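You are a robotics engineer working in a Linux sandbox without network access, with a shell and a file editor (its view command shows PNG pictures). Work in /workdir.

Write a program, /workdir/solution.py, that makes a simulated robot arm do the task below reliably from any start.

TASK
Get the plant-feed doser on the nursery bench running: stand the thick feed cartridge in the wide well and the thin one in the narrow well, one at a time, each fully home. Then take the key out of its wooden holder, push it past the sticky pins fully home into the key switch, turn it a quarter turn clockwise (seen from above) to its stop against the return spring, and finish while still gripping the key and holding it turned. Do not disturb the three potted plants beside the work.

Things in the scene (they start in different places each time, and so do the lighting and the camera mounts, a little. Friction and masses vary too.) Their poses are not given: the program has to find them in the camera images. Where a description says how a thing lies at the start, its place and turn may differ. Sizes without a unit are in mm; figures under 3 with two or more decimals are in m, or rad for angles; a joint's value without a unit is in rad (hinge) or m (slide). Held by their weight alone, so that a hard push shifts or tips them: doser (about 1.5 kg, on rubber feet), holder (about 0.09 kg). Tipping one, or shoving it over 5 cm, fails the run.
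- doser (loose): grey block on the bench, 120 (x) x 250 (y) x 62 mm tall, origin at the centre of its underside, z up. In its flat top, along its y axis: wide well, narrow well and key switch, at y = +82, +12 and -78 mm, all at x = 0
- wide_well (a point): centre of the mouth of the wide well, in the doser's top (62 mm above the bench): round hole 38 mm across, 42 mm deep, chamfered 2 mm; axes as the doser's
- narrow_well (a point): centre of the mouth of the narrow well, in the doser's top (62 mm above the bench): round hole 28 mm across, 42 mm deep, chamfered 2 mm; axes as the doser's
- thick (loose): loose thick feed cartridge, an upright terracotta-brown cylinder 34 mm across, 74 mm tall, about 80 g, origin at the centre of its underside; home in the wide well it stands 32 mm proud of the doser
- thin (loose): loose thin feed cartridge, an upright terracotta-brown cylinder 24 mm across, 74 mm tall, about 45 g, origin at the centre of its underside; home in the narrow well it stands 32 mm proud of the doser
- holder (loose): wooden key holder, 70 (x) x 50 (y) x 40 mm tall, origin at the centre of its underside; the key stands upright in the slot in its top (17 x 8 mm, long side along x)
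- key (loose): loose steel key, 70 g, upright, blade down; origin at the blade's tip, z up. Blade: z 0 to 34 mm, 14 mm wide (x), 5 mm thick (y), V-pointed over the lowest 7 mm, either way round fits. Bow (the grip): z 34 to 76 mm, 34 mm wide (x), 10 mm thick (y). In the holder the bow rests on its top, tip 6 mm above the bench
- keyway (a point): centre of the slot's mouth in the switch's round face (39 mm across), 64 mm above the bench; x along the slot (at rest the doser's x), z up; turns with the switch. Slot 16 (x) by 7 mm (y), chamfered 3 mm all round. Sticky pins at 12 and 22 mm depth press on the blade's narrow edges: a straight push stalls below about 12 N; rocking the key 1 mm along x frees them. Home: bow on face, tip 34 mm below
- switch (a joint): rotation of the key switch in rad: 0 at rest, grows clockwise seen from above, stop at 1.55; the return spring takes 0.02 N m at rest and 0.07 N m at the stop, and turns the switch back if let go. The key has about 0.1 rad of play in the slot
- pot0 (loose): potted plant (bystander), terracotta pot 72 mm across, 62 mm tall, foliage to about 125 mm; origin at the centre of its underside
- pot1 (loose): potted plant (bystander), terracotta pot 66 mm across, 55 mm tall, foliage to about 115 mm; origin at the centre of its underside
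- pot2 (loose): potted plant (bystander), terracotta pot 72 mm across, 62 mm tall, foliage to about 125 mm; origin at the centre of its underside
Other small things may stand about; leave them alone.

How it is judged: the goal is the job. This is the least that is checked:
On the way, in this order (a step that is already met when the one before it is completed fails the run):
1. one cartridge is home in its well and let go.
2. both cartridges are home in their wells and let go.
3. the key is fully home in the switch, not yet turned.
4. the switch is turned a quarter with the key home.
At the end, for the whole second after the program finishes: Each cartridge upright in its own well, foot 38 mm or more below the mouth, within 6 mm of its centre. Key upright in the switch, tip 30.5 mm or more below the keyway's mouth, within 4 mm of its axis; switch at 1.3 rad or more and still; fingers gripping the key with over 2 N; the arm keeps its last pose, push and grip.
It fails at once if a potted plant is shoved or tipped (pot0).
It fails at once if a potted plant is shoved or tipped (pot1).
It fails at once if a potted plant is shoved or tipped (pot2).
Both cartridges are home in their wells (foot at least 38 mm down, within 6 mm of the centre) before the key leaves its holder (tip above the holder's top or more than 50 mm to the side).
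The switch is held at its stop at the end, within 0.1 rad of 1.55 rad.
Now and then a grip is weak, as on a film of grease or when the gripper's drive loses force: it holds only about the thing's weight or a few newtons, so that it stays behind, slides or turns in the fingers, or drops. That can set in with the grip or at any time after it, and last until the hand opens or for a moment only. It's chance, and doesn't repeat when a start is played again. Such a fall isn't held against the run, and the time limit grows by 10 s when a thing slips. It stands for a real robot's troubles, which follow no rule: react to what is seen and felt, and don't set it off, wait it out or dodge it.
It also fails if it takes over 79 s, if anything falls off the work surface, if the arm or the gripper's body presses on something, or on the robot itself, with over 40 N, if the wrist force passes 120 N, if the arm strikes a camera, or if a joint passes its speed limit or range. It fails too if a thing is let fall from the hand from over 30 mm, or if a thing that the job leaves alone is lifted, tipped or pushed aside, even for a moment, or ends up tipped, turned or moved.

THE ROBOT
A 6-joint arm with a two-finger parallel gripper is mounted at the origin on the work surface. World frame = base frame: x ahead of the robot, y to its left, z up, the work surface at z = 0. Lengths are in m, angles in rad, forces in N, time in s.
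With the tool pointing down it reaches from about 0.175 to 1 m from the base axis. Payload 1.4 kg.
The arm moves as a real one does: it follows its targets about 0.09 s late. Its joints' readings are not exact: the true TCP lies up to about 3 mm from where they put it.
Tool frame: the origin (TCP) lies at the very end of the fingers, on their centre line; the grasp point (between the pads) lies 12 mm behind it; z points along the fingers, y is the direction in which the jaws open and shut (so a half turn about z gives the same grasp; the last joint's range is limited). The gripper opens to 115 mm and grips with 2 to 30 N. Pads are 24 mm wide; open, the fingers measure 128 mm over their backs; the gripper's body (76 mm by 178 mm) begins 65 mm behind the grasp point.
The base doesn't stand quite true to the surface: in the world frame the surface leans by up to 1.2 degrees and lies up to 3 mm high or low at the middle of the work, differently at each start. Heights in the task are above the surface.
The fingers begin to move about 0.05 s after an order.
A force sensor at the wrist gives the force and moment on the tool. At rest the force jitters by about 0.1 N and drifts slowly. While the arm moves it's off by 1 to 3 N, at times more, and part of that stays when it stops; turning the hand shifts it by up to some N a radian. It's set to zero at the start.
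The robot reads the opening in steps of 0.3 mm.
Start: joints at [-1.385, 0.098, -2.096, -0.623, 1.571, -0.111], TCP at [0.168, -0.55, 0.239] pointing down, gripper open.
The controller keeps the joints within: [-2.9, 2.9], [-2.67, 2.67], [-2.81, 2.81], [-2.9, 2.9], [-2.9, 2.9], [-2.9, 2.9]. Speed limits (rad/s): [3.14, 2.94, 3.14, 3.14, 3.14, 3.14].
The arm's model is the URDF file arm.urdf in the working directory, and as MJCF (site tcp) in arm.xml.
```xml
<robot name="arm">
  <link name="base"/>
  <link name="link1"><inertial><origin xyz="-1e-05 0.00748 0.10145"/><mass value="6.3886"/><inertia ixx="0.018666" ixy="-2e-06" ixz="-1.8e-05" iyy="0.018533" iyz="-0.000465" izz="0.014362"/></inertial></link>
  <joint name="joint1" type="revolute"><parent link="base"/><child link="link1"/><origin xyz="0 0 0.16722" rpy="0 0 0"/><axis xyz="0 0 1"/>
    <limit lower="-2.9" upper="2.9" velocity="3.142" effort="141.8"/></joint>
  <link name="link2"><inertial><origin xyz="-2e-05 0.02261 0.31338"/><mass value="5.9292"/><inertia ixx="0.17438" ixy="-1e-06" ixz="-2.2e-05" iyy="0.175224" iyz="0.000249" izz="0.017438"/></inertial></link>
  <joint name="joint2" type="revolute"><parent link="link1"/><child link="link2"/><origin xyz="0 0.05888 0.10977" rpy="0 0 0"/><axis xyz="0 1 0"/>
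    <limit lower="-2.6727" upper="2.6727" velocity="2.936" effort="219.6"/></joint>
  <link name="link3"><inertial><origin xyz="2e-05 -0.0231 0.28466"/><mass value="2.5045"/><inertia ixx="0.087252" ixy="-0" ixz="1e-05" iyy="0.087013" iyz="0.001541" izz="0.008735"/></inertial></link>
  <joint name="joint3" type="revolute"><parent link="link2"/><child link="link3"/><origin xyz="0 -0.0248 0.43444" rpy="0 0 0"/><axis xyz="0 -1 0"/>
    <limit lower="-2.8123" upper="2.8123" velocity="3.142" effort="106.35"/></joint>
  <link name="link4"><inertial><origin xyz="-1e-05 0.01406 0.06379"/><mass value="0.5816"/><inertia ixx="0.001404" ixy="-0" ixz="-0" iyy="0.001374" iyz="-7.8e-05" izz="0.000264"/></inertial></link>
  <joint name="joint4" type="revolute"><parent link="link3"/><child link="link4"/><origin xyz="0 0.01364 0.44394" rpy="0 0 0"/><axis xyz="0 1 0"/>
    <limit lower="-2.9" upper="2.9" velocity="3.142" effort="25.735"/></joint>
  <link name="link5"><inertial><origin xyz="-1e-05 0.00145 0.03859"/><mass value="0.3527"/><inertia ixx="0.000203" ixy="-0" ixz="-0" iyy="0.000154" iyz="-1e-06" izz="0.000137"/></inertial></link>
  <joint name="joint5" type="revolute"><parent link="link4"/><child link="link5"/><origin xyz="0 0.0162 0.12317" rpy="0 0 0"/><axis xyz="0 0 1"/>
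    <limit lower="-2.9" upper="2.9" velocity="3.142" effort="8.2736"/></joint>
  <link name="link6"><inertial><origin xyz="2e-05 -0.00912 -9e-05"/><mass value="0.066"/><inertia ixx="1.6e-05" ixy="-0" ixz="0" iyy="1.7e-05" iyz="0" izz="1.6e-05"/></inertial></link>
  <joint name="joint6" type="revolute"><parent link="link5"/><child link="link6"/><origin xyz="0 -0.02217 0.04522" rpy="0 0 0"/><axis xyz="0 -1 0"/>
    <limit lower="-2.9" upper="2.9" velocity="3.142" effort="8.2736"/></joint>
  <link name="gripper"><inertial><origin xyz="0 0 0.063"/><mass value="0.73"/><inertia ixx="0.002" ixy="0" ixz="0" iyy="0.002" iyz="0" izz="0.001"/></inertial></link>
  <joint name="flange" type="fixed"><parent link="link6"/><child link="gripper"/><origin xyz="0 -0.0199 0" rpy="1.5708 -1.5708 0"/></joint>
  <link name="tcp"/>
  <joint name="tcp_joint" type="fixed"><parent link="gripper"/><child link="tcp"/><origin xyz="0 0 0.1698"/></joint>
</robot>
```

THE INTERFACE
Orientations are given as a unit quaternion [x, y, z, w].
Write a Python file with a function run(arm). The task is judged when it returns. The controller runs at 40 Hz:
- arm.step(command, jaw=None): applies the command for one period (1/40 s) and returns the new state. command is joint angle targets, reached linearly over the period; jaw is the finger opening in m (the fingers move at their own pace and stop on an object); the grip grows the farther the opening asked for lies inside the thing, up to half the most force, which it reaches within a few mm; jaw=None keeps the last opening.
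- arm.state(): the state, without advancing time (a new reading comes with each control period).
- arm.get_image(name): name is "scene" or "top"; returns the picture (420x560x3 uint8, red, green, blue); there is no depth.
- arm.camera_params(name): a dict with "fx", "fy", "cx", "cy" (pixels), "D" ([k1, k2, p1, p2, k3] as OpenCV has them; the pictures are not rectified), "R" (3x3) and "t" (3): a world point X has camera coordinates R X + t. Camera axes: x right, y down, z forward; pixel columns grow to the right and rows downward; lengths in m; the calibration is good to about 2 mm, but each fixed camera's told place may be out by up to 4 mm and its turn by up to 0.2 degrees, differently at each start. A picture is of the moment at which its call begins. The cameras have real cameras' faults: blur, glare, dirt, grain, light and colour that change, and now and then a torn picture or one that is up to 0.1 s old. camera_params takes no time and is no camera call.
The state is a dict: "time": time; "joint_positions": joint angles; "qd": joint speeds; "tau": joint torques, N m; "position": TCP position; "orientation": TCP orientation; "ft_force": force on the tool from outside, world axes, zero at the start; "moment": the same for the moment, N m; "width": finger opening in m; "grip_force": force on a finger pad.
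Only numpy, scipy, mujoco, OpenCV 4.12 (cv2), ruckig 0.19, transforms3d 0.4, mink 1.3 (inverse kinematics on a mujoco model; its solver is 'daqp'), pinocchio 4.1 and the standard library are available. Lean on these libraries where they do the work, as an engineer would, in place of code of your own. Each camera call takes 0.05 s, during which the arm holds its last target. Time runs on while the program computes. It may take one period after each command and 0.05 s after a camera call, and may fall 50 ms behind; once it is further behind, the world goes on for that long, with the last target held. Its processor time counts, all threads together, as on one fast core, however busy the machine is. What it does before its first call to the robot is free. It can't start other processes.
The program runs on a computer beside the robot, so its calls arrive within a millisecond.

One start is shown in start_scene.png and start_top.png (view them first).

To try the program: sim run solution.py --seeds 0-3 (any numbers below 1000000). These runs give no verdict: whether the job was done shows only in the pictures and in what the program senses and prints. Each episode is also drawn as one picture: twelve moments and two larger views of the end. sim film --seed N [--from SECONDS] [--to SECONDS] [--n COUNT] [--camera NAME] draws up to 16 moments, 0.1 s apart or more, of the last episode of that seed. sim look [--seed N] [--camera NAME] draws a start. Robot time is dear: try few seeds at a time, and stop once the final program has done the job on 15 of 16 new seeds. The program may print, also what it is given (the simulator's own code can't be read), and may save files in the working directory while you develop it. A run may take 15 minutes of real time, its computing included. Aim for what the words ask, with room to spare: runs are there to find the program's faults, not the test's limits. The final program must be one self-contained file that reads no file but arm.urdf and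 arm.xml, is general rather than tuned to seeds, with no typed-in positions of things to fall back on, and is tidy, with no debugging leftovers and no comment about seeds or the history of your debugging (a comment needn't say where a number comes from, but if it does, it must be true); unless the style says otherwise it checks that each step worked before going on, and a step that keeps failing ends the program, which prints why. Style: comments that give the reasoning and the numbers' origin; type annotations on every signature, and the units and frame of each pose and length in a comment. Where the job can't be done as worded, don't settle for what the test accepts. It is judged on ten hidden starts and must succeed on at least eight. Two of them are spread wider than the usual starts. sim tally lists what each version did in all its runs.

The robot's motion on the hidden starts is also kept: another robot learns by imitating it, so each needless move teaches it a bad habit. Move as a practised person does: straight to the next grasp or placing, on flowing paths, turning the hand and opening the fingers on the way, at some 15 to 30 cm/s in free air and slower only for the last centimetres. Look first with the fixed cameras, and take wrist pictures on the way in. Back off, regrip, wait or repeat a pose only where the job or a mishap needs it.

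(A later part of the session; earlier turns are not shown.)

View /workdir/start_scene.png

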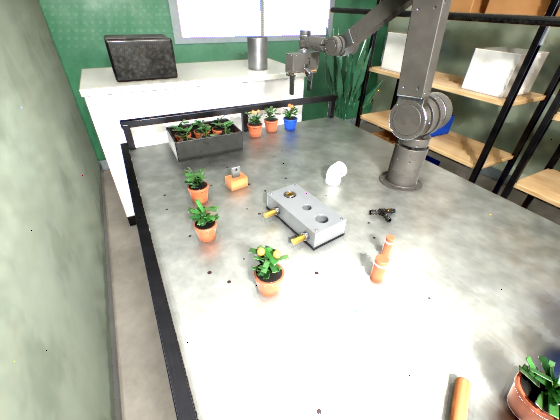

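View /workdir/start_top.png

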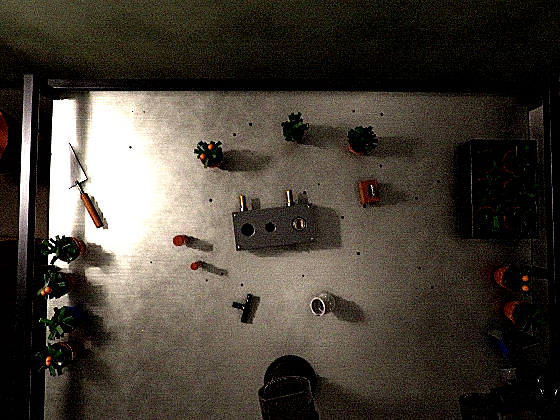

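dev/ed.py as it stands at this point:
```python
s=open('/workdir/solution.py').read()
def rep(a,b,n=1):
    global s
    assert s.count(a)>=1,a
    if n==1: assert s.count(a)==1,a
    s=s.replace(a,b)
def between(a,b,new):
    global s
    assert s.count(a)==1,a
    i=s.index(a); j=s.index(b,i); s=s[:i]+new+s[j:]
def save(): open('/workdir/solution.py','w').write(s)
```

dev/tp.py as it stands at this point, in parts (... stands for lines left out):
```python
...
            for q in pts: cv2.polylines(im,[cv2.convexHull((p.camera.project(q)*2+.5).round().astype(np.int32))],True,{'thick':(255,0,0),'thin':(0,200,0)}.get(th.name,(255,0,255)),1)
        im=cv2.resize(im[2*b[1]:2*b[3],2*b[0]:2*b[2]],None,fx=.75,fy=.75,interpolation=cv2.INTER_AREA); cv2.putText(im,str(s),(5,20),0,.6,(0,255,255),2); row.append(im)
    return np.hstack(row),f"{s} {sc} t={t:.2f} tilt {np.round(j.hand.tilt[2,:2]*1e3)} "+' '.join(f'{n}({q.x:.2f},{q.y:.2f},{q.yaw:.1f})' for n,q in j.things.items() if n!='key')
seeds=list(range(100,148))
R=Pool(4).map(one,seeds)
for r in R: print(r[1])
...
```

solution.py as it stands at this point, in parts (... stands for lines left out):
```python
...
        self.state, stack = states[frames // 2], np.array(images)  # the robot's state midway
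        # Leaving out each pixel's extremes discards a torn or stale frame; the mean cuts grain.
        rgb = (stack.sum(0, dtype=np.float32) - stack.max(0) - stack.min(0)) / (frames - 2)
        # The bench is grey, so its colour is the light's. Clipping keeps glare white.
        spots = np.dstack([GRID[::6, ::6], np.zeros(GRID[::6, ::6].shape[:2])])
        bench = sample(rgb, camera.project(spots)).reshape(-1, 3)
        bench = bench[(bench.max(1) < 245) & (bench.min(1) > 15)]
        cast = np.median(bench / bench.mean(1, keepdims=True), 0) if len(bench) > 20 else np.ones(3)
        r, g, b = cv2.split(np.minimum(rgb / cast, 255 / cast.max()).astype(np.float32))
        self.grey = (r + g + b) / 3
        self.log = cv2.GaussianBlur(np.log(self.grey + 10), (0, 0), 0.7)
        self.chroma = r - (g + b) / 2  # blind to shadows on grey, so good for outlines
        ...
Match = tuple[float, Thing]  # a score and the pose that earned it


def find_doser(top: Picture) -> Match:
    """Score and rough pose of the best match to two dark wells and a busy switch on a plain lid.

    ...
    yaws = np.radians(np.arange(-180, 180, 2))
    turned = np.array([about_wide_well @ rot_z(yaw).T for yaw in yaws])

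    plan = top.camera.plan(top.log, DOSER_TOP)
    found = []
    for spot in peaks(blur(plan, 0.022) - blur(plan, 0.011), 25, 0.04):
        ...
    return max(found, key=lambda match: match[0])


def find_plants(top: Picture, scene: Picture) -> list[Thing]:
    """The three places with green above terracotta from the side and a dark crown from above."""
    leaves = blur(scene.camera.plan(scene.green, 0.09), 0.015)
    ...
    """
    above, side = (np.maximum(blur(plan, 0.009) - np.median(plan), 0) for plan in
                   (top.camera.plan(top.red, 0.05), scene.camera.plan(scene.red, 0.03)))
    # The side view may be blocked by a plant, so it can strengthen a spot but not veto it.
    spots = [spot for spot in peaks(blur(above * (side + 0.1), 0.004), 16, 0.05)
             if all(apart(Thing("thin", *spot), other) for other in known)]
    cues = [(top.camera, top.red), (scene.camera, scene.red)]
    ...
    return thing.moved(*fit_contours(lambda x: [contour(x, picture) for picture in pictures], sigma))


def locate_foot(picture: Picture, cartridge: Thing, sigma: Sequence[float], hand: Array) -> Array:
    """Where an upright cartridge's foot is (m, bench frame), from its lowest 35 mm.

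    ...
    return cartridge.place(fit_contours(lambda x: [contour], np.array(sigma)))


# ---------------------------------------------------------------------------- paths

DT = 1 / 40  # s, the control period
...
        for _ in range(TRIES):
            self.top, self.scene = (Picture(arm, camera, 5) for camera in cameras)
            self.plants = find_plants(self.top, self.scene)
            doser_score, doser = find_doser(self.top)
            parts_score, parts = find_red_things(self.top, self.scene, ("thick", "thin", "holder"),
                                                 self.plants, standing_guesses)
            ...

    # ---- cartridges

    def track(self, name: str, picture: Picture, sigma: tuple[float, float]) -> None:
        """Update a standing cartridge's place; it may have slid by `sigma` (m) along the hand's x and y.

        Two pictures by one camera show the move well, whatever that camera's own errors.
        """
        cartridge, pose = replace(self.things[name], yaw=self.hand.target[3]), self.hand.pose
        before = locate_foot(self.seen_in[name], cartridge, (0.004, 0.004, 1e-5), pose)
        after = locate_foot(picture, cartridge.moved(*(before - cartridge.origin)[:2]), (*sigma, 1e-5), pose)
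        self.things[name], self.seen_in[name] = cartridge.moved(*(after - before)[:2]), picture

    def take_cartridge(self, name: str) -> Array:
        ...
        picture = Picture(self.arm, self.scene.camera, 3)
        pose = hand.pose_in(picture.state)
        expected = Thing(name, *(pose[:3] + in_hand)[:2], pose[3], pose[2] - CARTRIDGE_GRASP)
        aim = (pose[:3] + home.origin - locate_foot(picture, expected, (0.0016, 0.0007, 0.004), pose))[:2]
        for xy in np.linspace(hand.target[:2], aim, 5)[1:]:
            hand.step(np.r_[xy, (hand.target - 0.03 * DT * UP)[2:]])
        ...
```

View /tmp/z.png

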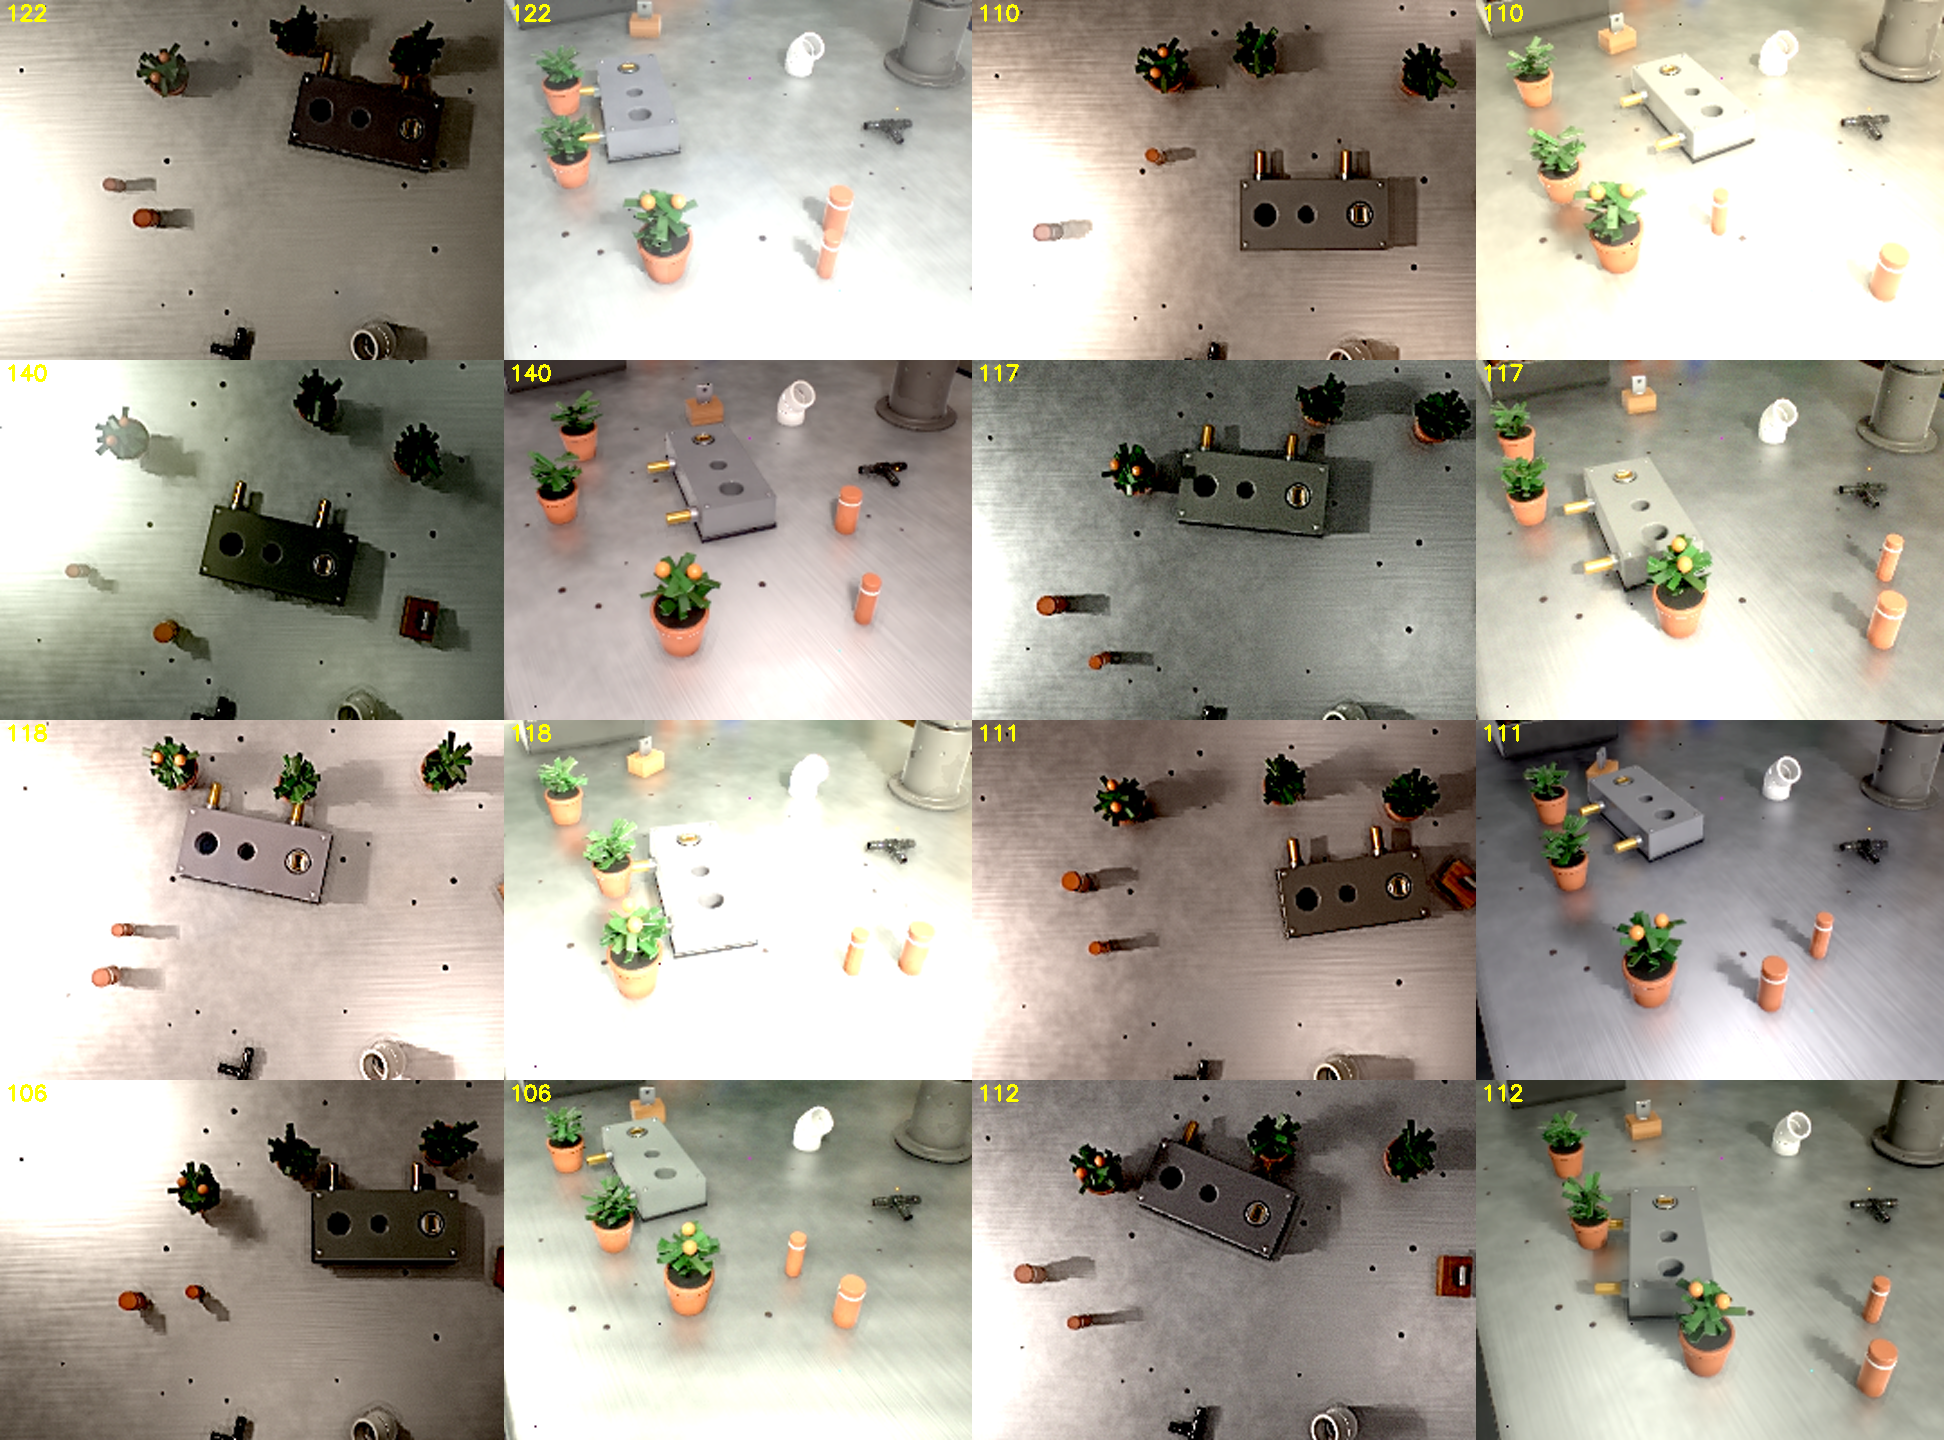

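```bash
cd /workdir; python - <<'E'
import sys; sys.path.insert(0,'dev')
from ed import *
between('        # The bench is grey, so','        self.grey =','''        # Most of any 80 px square is grey, so its median colour is the light's (or white, in glare).
        light = cv2.medianBlur(rgb[::4, ::4].astype(np.uint8), 21).astype(np.float32) + 5
        cast = cv2.GaussianBlur(light / light.mean(2, keepdims=True), (0, 0), 2)
        r, g, b = cv2.split(rgb / cv2.resize(cast, rgb.shape[1::-1]))
''')
rep('def find_doser(top: Picture) -> Match:','def find_doser(pictures: Sequence[Picture]) -> Match:')
between('    plan = top.camera.plan(top.log, DOSER_TOP)','def find_plants','''    def likeness(picture: Picture, spot: Array) -> Array:
        """The score for each yaw, with the wide well at (x, y) (m)."""
        seen = sample(picture.log, picture.camera.project(turned + [*spot, 0]))
        in_wide, in_narrow, on_switch, on_lid = np.split(seen, [16, 32, 64], 1)
        darkness = np.minimum(on_lid[:, :16].mean(1) - in_wide.mean(1),
                              on_lid[:, 16:32].mean(1) - in_narrow.mean(1))
        return np.sqrt(np.maximum(darkness, 0) * on_switch.std(1)) / ((on_lid @ detrend).std(1) + 0.03)

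    # The wide well is a dark disc in an evenly lighter ring. Either camera may see it best.
    radius = GRID_STEP * np.hypot(*np.mgrid[-11:12, -11:12])
    disc, ring = (area / np.float32(area.sum()) for area in (radius < 0.017, (radius > 0.022) & (radius < 0.032)))
    found = []
    for picture in pictures:
        plan = picture.camera.plan(picture.log, DOSER_TOP)
        around = cv2.filter2D(plan, -1, ring)
        unevenness = np.sqrt(np.maximum(cv2.filter2D(plan ** 2, -1, ring) - around ** 2, 0))
        for spot in peaks((around - cv2.filter2D(plan, -1, disc)) / (unevenness + 0.1), 12, 0.04):
            score = sum(likeness(other, spot) for other in pictures)
            yaw = yaws[score.argmax()]
            found.append((score.max(), Thing("doser", *(spot - rot_z(yaw)[:2, 1] * WELL_Y["thick"]), yaw)))
    return max(found, key=lambda match: match[0])


''')
rep('find_doser(self.top)','find_doser((self.top, self.scene))')
rep('''    # The side view may be blocked by a plant, so it can strengthen a spot but not veto it.
    spots = [spot for spot in peaks(blur(above * (side + 0.1), 0.004), 16, 0.05)''','''    # The side view may be blocked by a plant, so it can strengthen a spot but not veto it.
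    spots = [spot for spot in peaks(blur(above * (side + 0.05), 0.004), 16, 0.05)''')
between('def locate_foot(','# ---------------------------------------------------------------------------- paths','''def locate_foot(picture: Picture, cartridge: Thing, sigma: Sequence[float], hand: Array,
                others: Sequence[Thing]) -> Array:
    """Where an upright cartridge's foot is (m, bench frame), from its lowest 35 mm.

    `cartridge` is the expected pose and `sigma` (m) the doubt along its three axes. Left out is
    what the hand, at pose `hand`, hides from the camera, and what overlaps one of the `others`.
    """
    camera = picture.camera
    contour = red_contour(picture, cartridge, lambda x, p: camera.project(cartridge.place(p + x)))
    points = cartridge.place(contour.points)
    sight_lines = points + np.linspace(0, 0.35, 36)[:, None, None] * (camera.eye - points)
    gap = gaps(hand[None], hand_boxes(0.034), sight_lines.reshape(-1, 3)).reshape(36, -1).min(0)
    keep = (contour.points[:, 2] < 0.035) & (gap > 0.004)
    for other in others:
        hull = cv2.convexHull(camera.project(other.skin()).astype(np.float32))
        keep &= [cv2.pointPolygonTest(hull, pixel, True) < -1.5 for pixel in camera.project(points)]
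    return cartridge.place(fit_contours(lambda x: [contour.only(keep)], np.array(sigma)))


''')
rep('''    def track(''','''    def foot(self, picture: Picture, cartridge: Thing, sigma: Sequence[float]) -> Array:
        """`locate_foot` for the hand's present pose, the other cartridge and the plants in front."""
        eye = picture.camera.eye
        others = [plant for plant in self.plants
                  if np.linalg.norm(plant.origin - eye) < np.linalg.norm(cartridge.origin - eye)]
        others += [self.things[name] for name in CARTRIDGE_RADIUS if name != cartridge.name]
        return locate_foot(picture, cartridge, sigma, self.hand.pose, others)

    def track(''')
rep('''        cartridge, pose = replace(self.things[name], yaw=self.hand.target[3]), self.hand.pose
        before = locate_foot(self.seen_in[name], cartridge, (0.004, 0.004, 1e-5), pose)
        after = locate_foot(picture, cartridge.moved(*(before - cartridge.origin)[:2]), (*sigma, 1e-5), pose)
''','''        cartridge = replace(self.things[name], yaw=self.hand.target[3])
        before = self.foot(self.seen_in[name], cartridge, (0.003, 0.003, 1e-5))
        after = self.foot(picture, cartridge.moved(*(before - cartridge.origin)[:2]), (*sigma, 1e-5))
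''')
rep("locate_foot(picture, expected, (0.0016, 0.0007, 0.004), pose)","self.foot(picture, expected, (0.0016, 0.0007, 0.004))")
save()
s=open('dev/tp.py').read()
s=s.replace("seeds=list(range(100,148))","seeds=list(range(100,148))+list(range(16))")
s=s.replace("sc=[]\n","""sc=[]
def mx(a,*b,**k):
    if not b and isinstance(a,list) and len(a)==24 and isinstance(a[0],tuple) and getattr(a[0][1],'name','')=='doser':
        r=max(a,**k); sc.append(('2nd',round(float(max(m[0] for m in a if np.hypot(m[1].x-r[1].x,m[1].y-r[1].y)>.02 or abs(m[1].yaw-r[1].yaw)>.3)),1)))
    return max(a,*b,**k)
S.max=mx
""")
open('dev/tp.py','w').write(s)
E
OMP_NUM_THREADS=1 OPENBLAS_NUM_THREADS=1 python dev/tp.py | sed 's/,-\?0.0)/)/g'
```

```text
100 [('2nd', 3.4), 15.41, 0.85] t=0.51 tilt [-7. -5.] doser(0.59,0.03,-0.4) thick(0.56,0.27) thin(0.48,0.41) holder(0.59,-0.29,0.2)
101 [('2nd', 4.4), 24.44, 0.81] t=0.46 tilt [  9. -15.] doser(0.65,-0.04,0.1) thick(0.54,0.33) thin(0.59,0.24) holder(0.58,-0.29,-0.1)
102 [('2nd', 3.5), 27.3, 0.79] t=0.48 tilt [ 3. 11.] doser(0.61,-0.02,-0.2) thick(0.50,0.23) thin(0.59,0.37) holder(0.57,-0.28)
103 [('2nd', 3.0), 29.73, 0.83] t=0.42 tilt [5. 2.] doser(0.59,0.01,0.3) thick(0.55,0.38) thin(0.44,0.46) holder(0.46,-0.43,0.4)
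104 [('2nd', 2.7), 16.4, 0.84] t=0.48 tilt [-10.   4.] doser(0.63,-0.03,-0.3) thick(0.50,0.34) thin(0.40,0.30) holder(0.47,-0.24)
105 [('2nd', 6.9), 24.71, 0.84] t=0.46 tilt [-6.  3.] doser(0.49,-0.00) thick(0.57,0.22) thin(0.32,0.38) holder(0.52,-0.33,0.3)
106 [('2nd', 2.3), 14.81, 0.71] t=0.39 tilt [13. 13.] doser(0.62,-0.13) thick(0.50,0.31) thin(0.51,0.20) holder(0.54,-0.36,-0.1)
107 [('2nd', 3.2), 21.42, 0.82] t=0.43 tilt [-3. -4.] doser(0.56,-0.01,0.2) thick(0.47,0.19) thin(0.49,0.28) holder(0.46,-0.31,0.6)
108 [('2nd', 2.8), 11.64, 0.83] t=0.49 tilt [16. 12.] doser(0.59,0.00,-0.1) thick(0.49,0.31) thin(0.35,0.37) holder(0.39,-0.26,0.9)
109 [('2nd', 3.4), 25.32, 0.81] t=0.46 tilt [  9. -20.] doser(0.58,-0.00,-0.1) thick(0.65,0.20) thin(0.53,0.33) holder(0.44,-0.40,0.1)
110 [('2nd', 3.2), 17.56, 0.69] t=0.45 tilt [13. -4.] doser(0.50,-0.04) thick(0.47,0.42) thin(0.60,0.23) holder(0.51,-0.37,0.1)
111 [('2nd', 2.4), 16.53, 0.66] t=0.47 tilt [-3. -9.] doser(0.57,-0.14,0.1) thick(0.60,0.35) thin(0.49,0.31) holder(0.59,-0.35,0.8)
112 [('2nd', 3.6), 9.52, 0.85] t=0.50 tilt [ 12. -11.] doser(0.65,0.11,-0.4) thick(0.52,0.43) thin(0.43,0.34) holder(0.52,-0.31,-0.1)
113 [('2nd', 3.5), 15.8, 0.77] t=0.44 tilt [-1.  5.] doser(0.51,0.05,0.1) thick(0.49,0.30) thin(0.39,0.27) holder(0.60,-0.37,-0.3)
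114 [('2nd', 2.0), 15.26, 0.8] t=0.42 tilt [ 13. -12.] doser(0.61,-0.05,0.2) thick(0.45,0.34) thin(0.45,0.25) holder(0.58,-0.32,-0.1)
115 [('2nd', 3.8), 15.84, 0.85] t=0.43 tilt [-3. -8.] doser(0.52,0.05,0.3) thick(0.37,0.28) thin(0.47,0.31) holder(0.42,-0.30,-0.2)
116 [('2nd', 4.2), 26.85, 0.91] t=0.45 tilt [4. 2.] doser(0.52,-0.02,0.4) thick(0.50,0.34) thin(0.56,0.19) holder(0.53,-0.37,0.3)
117 [('2nd', 3.2), 9.07, 0.81] t=0.45 tilt [-3. 20.] doser(0.66,0.06,-0.1) thick(0.46,0.40) thin(0.37,0.32) holder(0.46,-0.37,-0.2)
118 [('2nd', 5.1), 31.48, 0.69] t=0.39 tilt [ 5. 10.] doser(0.62,0.11,-0.2) thick(0.42,0.37) thin(0.50,0.34) holder(0.54,-0.36,0.5)
119 [('2nd', 2.6), 27.21, 0.89] t=0.42 tilt [1. 7.] doser(0.49,-0.07,-0.3) thick(0.45,0.24) thin(0.54,0.19) holder(0.54,-0.44,-0.4)
120 [('2nd', 3.3), 18.03, 0.85] t=0.45 tilt [ -5. -13.] doser(0.61,0.04,0.1) thick(0.48,0.29) thin(0.52,0.23) holder(0.62,-0.23,0.2)
121 [('2nd', 2.7), 9.77, 0.79] t=0.47 tilt [-1.  5.] doser(0.52,-0.08,0.1) thick(0.56,0.36) thin(0.36,0.41) holder(0.58,-0.38,-0.1)
122 [('2nd', 1.6), 6.98, 0.81] t=0.43 tilt [ 9. -2.] doser(0.64,-0.10,-0.2) thick(0.48,0.29) thin(0.54,0.35) holder(0.49,-0.43,-0.5)
123 [('2nd', 1.7), 9.02, 0.87] t=0.44 tilt [-6. 10.] doser(0.45,-0.15,-0.2) thick(0.35,0.30) thin(0.57,0.19) holder(0.54,-0.37,-0.4)
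124 [('2nd', 2.5), 13.55, 0.77] t=0.48 tilt [-15.   8.] doser(0.69,-0.08,0.2) thick(0.50,0.36) thin(0.45,0.18) holder(0.46,-0.28,-0.1)
125 [('2nd', 2.4), 12.68, 0.84] t=0.45 tilt [7. 0.] doser(0.53,-0.09,-0.3) thick(0.53,0.25) thin(0.44,0.33) holder(0.51,-0.42,0.7)
126 [('2nd', 3.4), 30.48, 0.9] t=0.44 tilt [ -6. -12.] doser(0.53,-0.03,0.4) thick(0.61,0.28) thin(0.45,0.20) holder(0.50,-0.33,0.5)
127 [('2nd', 2.8), 21.11, 0.84] t=0.45 tilt [ 9. -2.] doser(0.54,0.01,0.3) thick(0.55,0.30) thin(0.59,0.23) holder(0.42,-0.23,0.4)
128 [('2nd', 2.0), 15.22, 0.83] t=0.47 tilt [1. 6.] doser(0.68,-0.09,-0.1) thick(0.49,0.38) thin(0.37,0.40) holder(0.51,-0.26,0.7)
129 [('2nd', 4.1), 26.91, 0.85] t=0.44 tilt [16.  9.] doser(0.61,0.00,0.3) thick(0.67,0.24) thin(0.44,0.24) holder(0.46,-0.23,-0.1)
130 [('2nd', 2.8), 25.69, 0.85] t=0.45 tilt [-1.  9.] doser(0.54,-0.02,-0.1) thick(0.64,0.21) thin(0.36,0.23) holder(0.58,-0.42,-0.1)
131 [('2nd', 2.2), 26.03, 0.82] t=0.45 tilt [-10.  -4.] doser(0.45,0.04,-0.3) thick(0.38,0.35) thin(0.65,0.26) holder(0.59,-0.36,0.4)
132 [('2nd', 3.6), 20.62, 0.87] t=0.43 tilt [ 9. -5.] doser(0.65,-0.01,0.3) thick(0.35,0.31) thin(0.49,0.18) holder(0.51,-0.25,0.3)
133 [('2nd', 3.7), 17.92, 0.84] t=0.44 tilt [ 1. -4.] doser(0.63,-0.02,0.1) thick(0.51,0.23) thin(0.45,0.31) holder(0.63,-0.27,0.9)
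134 [('2nd', 2.8), 9.17, 0.8] t=0.45 tilt [-16.   5.] doser(0.63,-0.11,0.2) thick(0.46,0.21) thin(0.65,0.23) holder(0.54,-0.30,0.2)
135 [('2nd', 3.3), 18.19, 0.82] t=0.44 tilt [  1. -16.] doser(0.63,-0.09,0.4) thick(0.47,0.32) thin(0.46,0.41) holder(0.49,-0.35,-0.3)
136 [('2nd', 3.4), 25.3, 0.88] t=0.43 tilt [-1.  5.] doser(0.64,-0.04,-0.1) thick(0.50,0.22) thin(0.59,0.36) holder(0.50,-0.35,-0.5)
137 [('2nd', 3.4), 19.62, 0.87] t=0.46 tilt [-1. -8.] doser(0.46,-0.02,0.1) thick(0.55,0.37) thin(0.64,0.18) holder(0.51,-0.29)
138 [('2nd', 3.0), 30.52, 0.76] t=0.46 tilt [ 3. -3.] doser(0.58,-0.05,0.3) thick(0.52,0.40) thin(0.43,0.33) holder(0.65,-0.28,-0.2)
139 [('2nd', 3.0), 18.84, 0.85] t=0.44 tilt [-3.  5.] doser(0.47,-0.01,-0.3) thick(0.50,0.29) thin(0.51,0.40) holder(0.53,-0.47,-0.6)
140 [('2nd', 2.3), 10.26, 0.85] t=0.47 tilt [-7. -5.] doser(0.53,0.03,-0.2) thick(0.40,0.22) thin(0.51,0.38) holder(0.42,-0.22,-0.2)
141 [('2nd', 2.9), 30.14, 0.82] t=0.45 tilt [-6.  6.] doser(0.50,0.01,-0.3) thick(0.67,0.20) thin(0.41,0.22) holder(0.44,-0.35,-0.3)
142 [('2nd', 3.0), 20.66, 0.86] t=0.40 tilt [-11.  11.] doser(0.56,-0.00,0.4) thick(0.38,0.31) thin(0.51,0.35) holder(0.47,-0.36,-0.5)
143 [('2nd', 3.9), 20.69, 0.79] t=0.44 tilt [ 9. 18.] doser(0.61,0.00,0.1) thick(0.52,0.30) thin(0.46,0.25) holder(0.42,-0.26,-0.4)
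144 [('2nd', 2.0), 11.23, 0.79] t=0.44 tilt [-3.  1.] doser(0.58,-0.04,-0.3) thick(0.48,0.33) thin(0.56,0.24) holder(0.47,-0.35,0.4)
145 [('2nd', 1.4), 13.42, 0.8] t=0.46 tilt [  2. -14.] doser(0.67,-0.13,-0.2) thick(0.49,0.38) thin(0.59,0.17) holder(0.61,-0.38,0.2)
146 [('2nd', 2.0), 19.29, 0.76] t=0.41 tilt [-0.  2.] doser(0.59,-0.06,-0.1) thick(0.53,0.18) thin(0.52,0.26) holder(0.46,-0.36,0.2)
147 [('2nd', 5.0), 23.88, 0.86] t=0.42 tilt [7. 3.] doser(0.61,0.09) thick(0.48,0.19) thin(0.62,0.27) holder(0.43,-0.37,-0.2)
0 [('2nd', 2.4), 8.07, 0.78] t=0.44 tilt [-2. 10.] doser(0.50,0.01,-0.4) thick(0.59,0.26) thin(0.54,0.33) holder(0.51,-0.32,0.5)
1 [('2nd', 4.2), 12.67, 0.83] t=0.48 tilt [-5.  1.] doser(0.64,0.05,0.4) thick(0.52,0.35) thin(0.59,0.36) holder(0.57,-0.40,-0.4)
2 [('2nd', 2.8), 11.08, 0.82] t=0.45 tilt [ 4. 18.] doser(0.64,0.07,-0.3) thick(0.58,0.36) thin(0.45,0.25) holder(0.42,-0.25,-0.6)
3 [('2nd', 2.2), 22.61, 0.83] t=0.47 tilt [19.  3.] doser(0.61,-0.13,0.1) thick(0.54,0.24) thin(0.64,0.22) holder(0.37,-0.40,-0.8)
4 [('2nd', 2.3), 14.62, 0.83] t=0.47 tilt [-13.  -3.] doser(0.61,-0.06,-0.3) thick(0.55,0.42) thin(0.51,0.23) holder(0.42,-0.28,-0.4)
5 [('2nd', 2.4), 24.44, 0.84] t=0.46 tilt [ 1. 12.] doser(0.52,-0.08,-0.2) thick(0.63,0.24) thin(0.51,0.34) holder(0.37,-0.25,-0.6)
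6 [('2nd', 5.1), 31.45, 0.85] t=0.45 tilt [-11.   3.] doser(0.50,0.07,-0.1) thick(0.50,0.37) thin(0.41,0.22) holder(0.64,-0.20,-0.3)
7 [('2nd', 4.0), 17.62, 0.8] t=0.46 tilt [ 4. 13.] doser(0.62,-0.06,-0.2) thick(0.43,0.38) thin(0.58,0.41) holder(0.51,-0.40,0.1)
8 [('2nd', 4.1), 20.86, 0.84] t=0.47 tilt [-0. -0.] doser(0.59,0.06,0.2) thick(0.40,0.25) thin(0.45,0.36) holder(0.47,-0.41,-0.5)
9 [('2nd', 10.3), 30.53, 0.76] t=0.43 tilt [-4. -6.] doser(0.53,0.06,0.2) thick(0.57,0.35) thin(0.49,0.25) holder(0.43,-0.36,0.4)
10 [('2nd', 2.9), 26.78, 0.89] t=0.46 tilt [-6.  7.] doser(0.58,-0.04,-0.3) thick(0.52,0.28) thin(0.52,0.35) holder(0.45,-0.29,0.8)
11 [('2nd', 1.7), 27.28, 0.84] t=0.43 tilt [ -2. -12.] doser(0.43,-0.11,-0.4) thick(0.44,0.38) thin(0.52,0.18) holder(0.59,-0.30,-0.2)
12 [('2nd', 3.8), 12.92, 0.87] t=0.49 tilt [ 11. -14.] doser(0.64,0.10,-0.3) thick(0.52,0.26) thin(0.54,0.39) holder(0.57,-0.28)
13 [('2nd', 2.9), 15.82, 0.86] t=0.46 tilt [-8.  5.] doser(0.55,0.11,-0.2) thick(0.48,0.34) thin(0.38,0.33) holder(0.46,-0.34,-1.1)
14 [('2nd', 3.3), 23.01, 0.74] t=0.40 tilt [ 6. -7.] doser(0.47,-0.07,0.3) thick(0.38,0.25) thin(0.58,0.36) holder(0.61,-0.27,0.2)
15 [('2nd', 3.1), 23.25, 0.77] t=0.42 tilt [ 6. 15.] doser(0.54,-0.07,-0.4) thick(0.44,0.26) thin(0.53,0.21) holder(0.46,-0.42,-0.4)
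```

View /tmp/z0.png

View /tmp/z3.png

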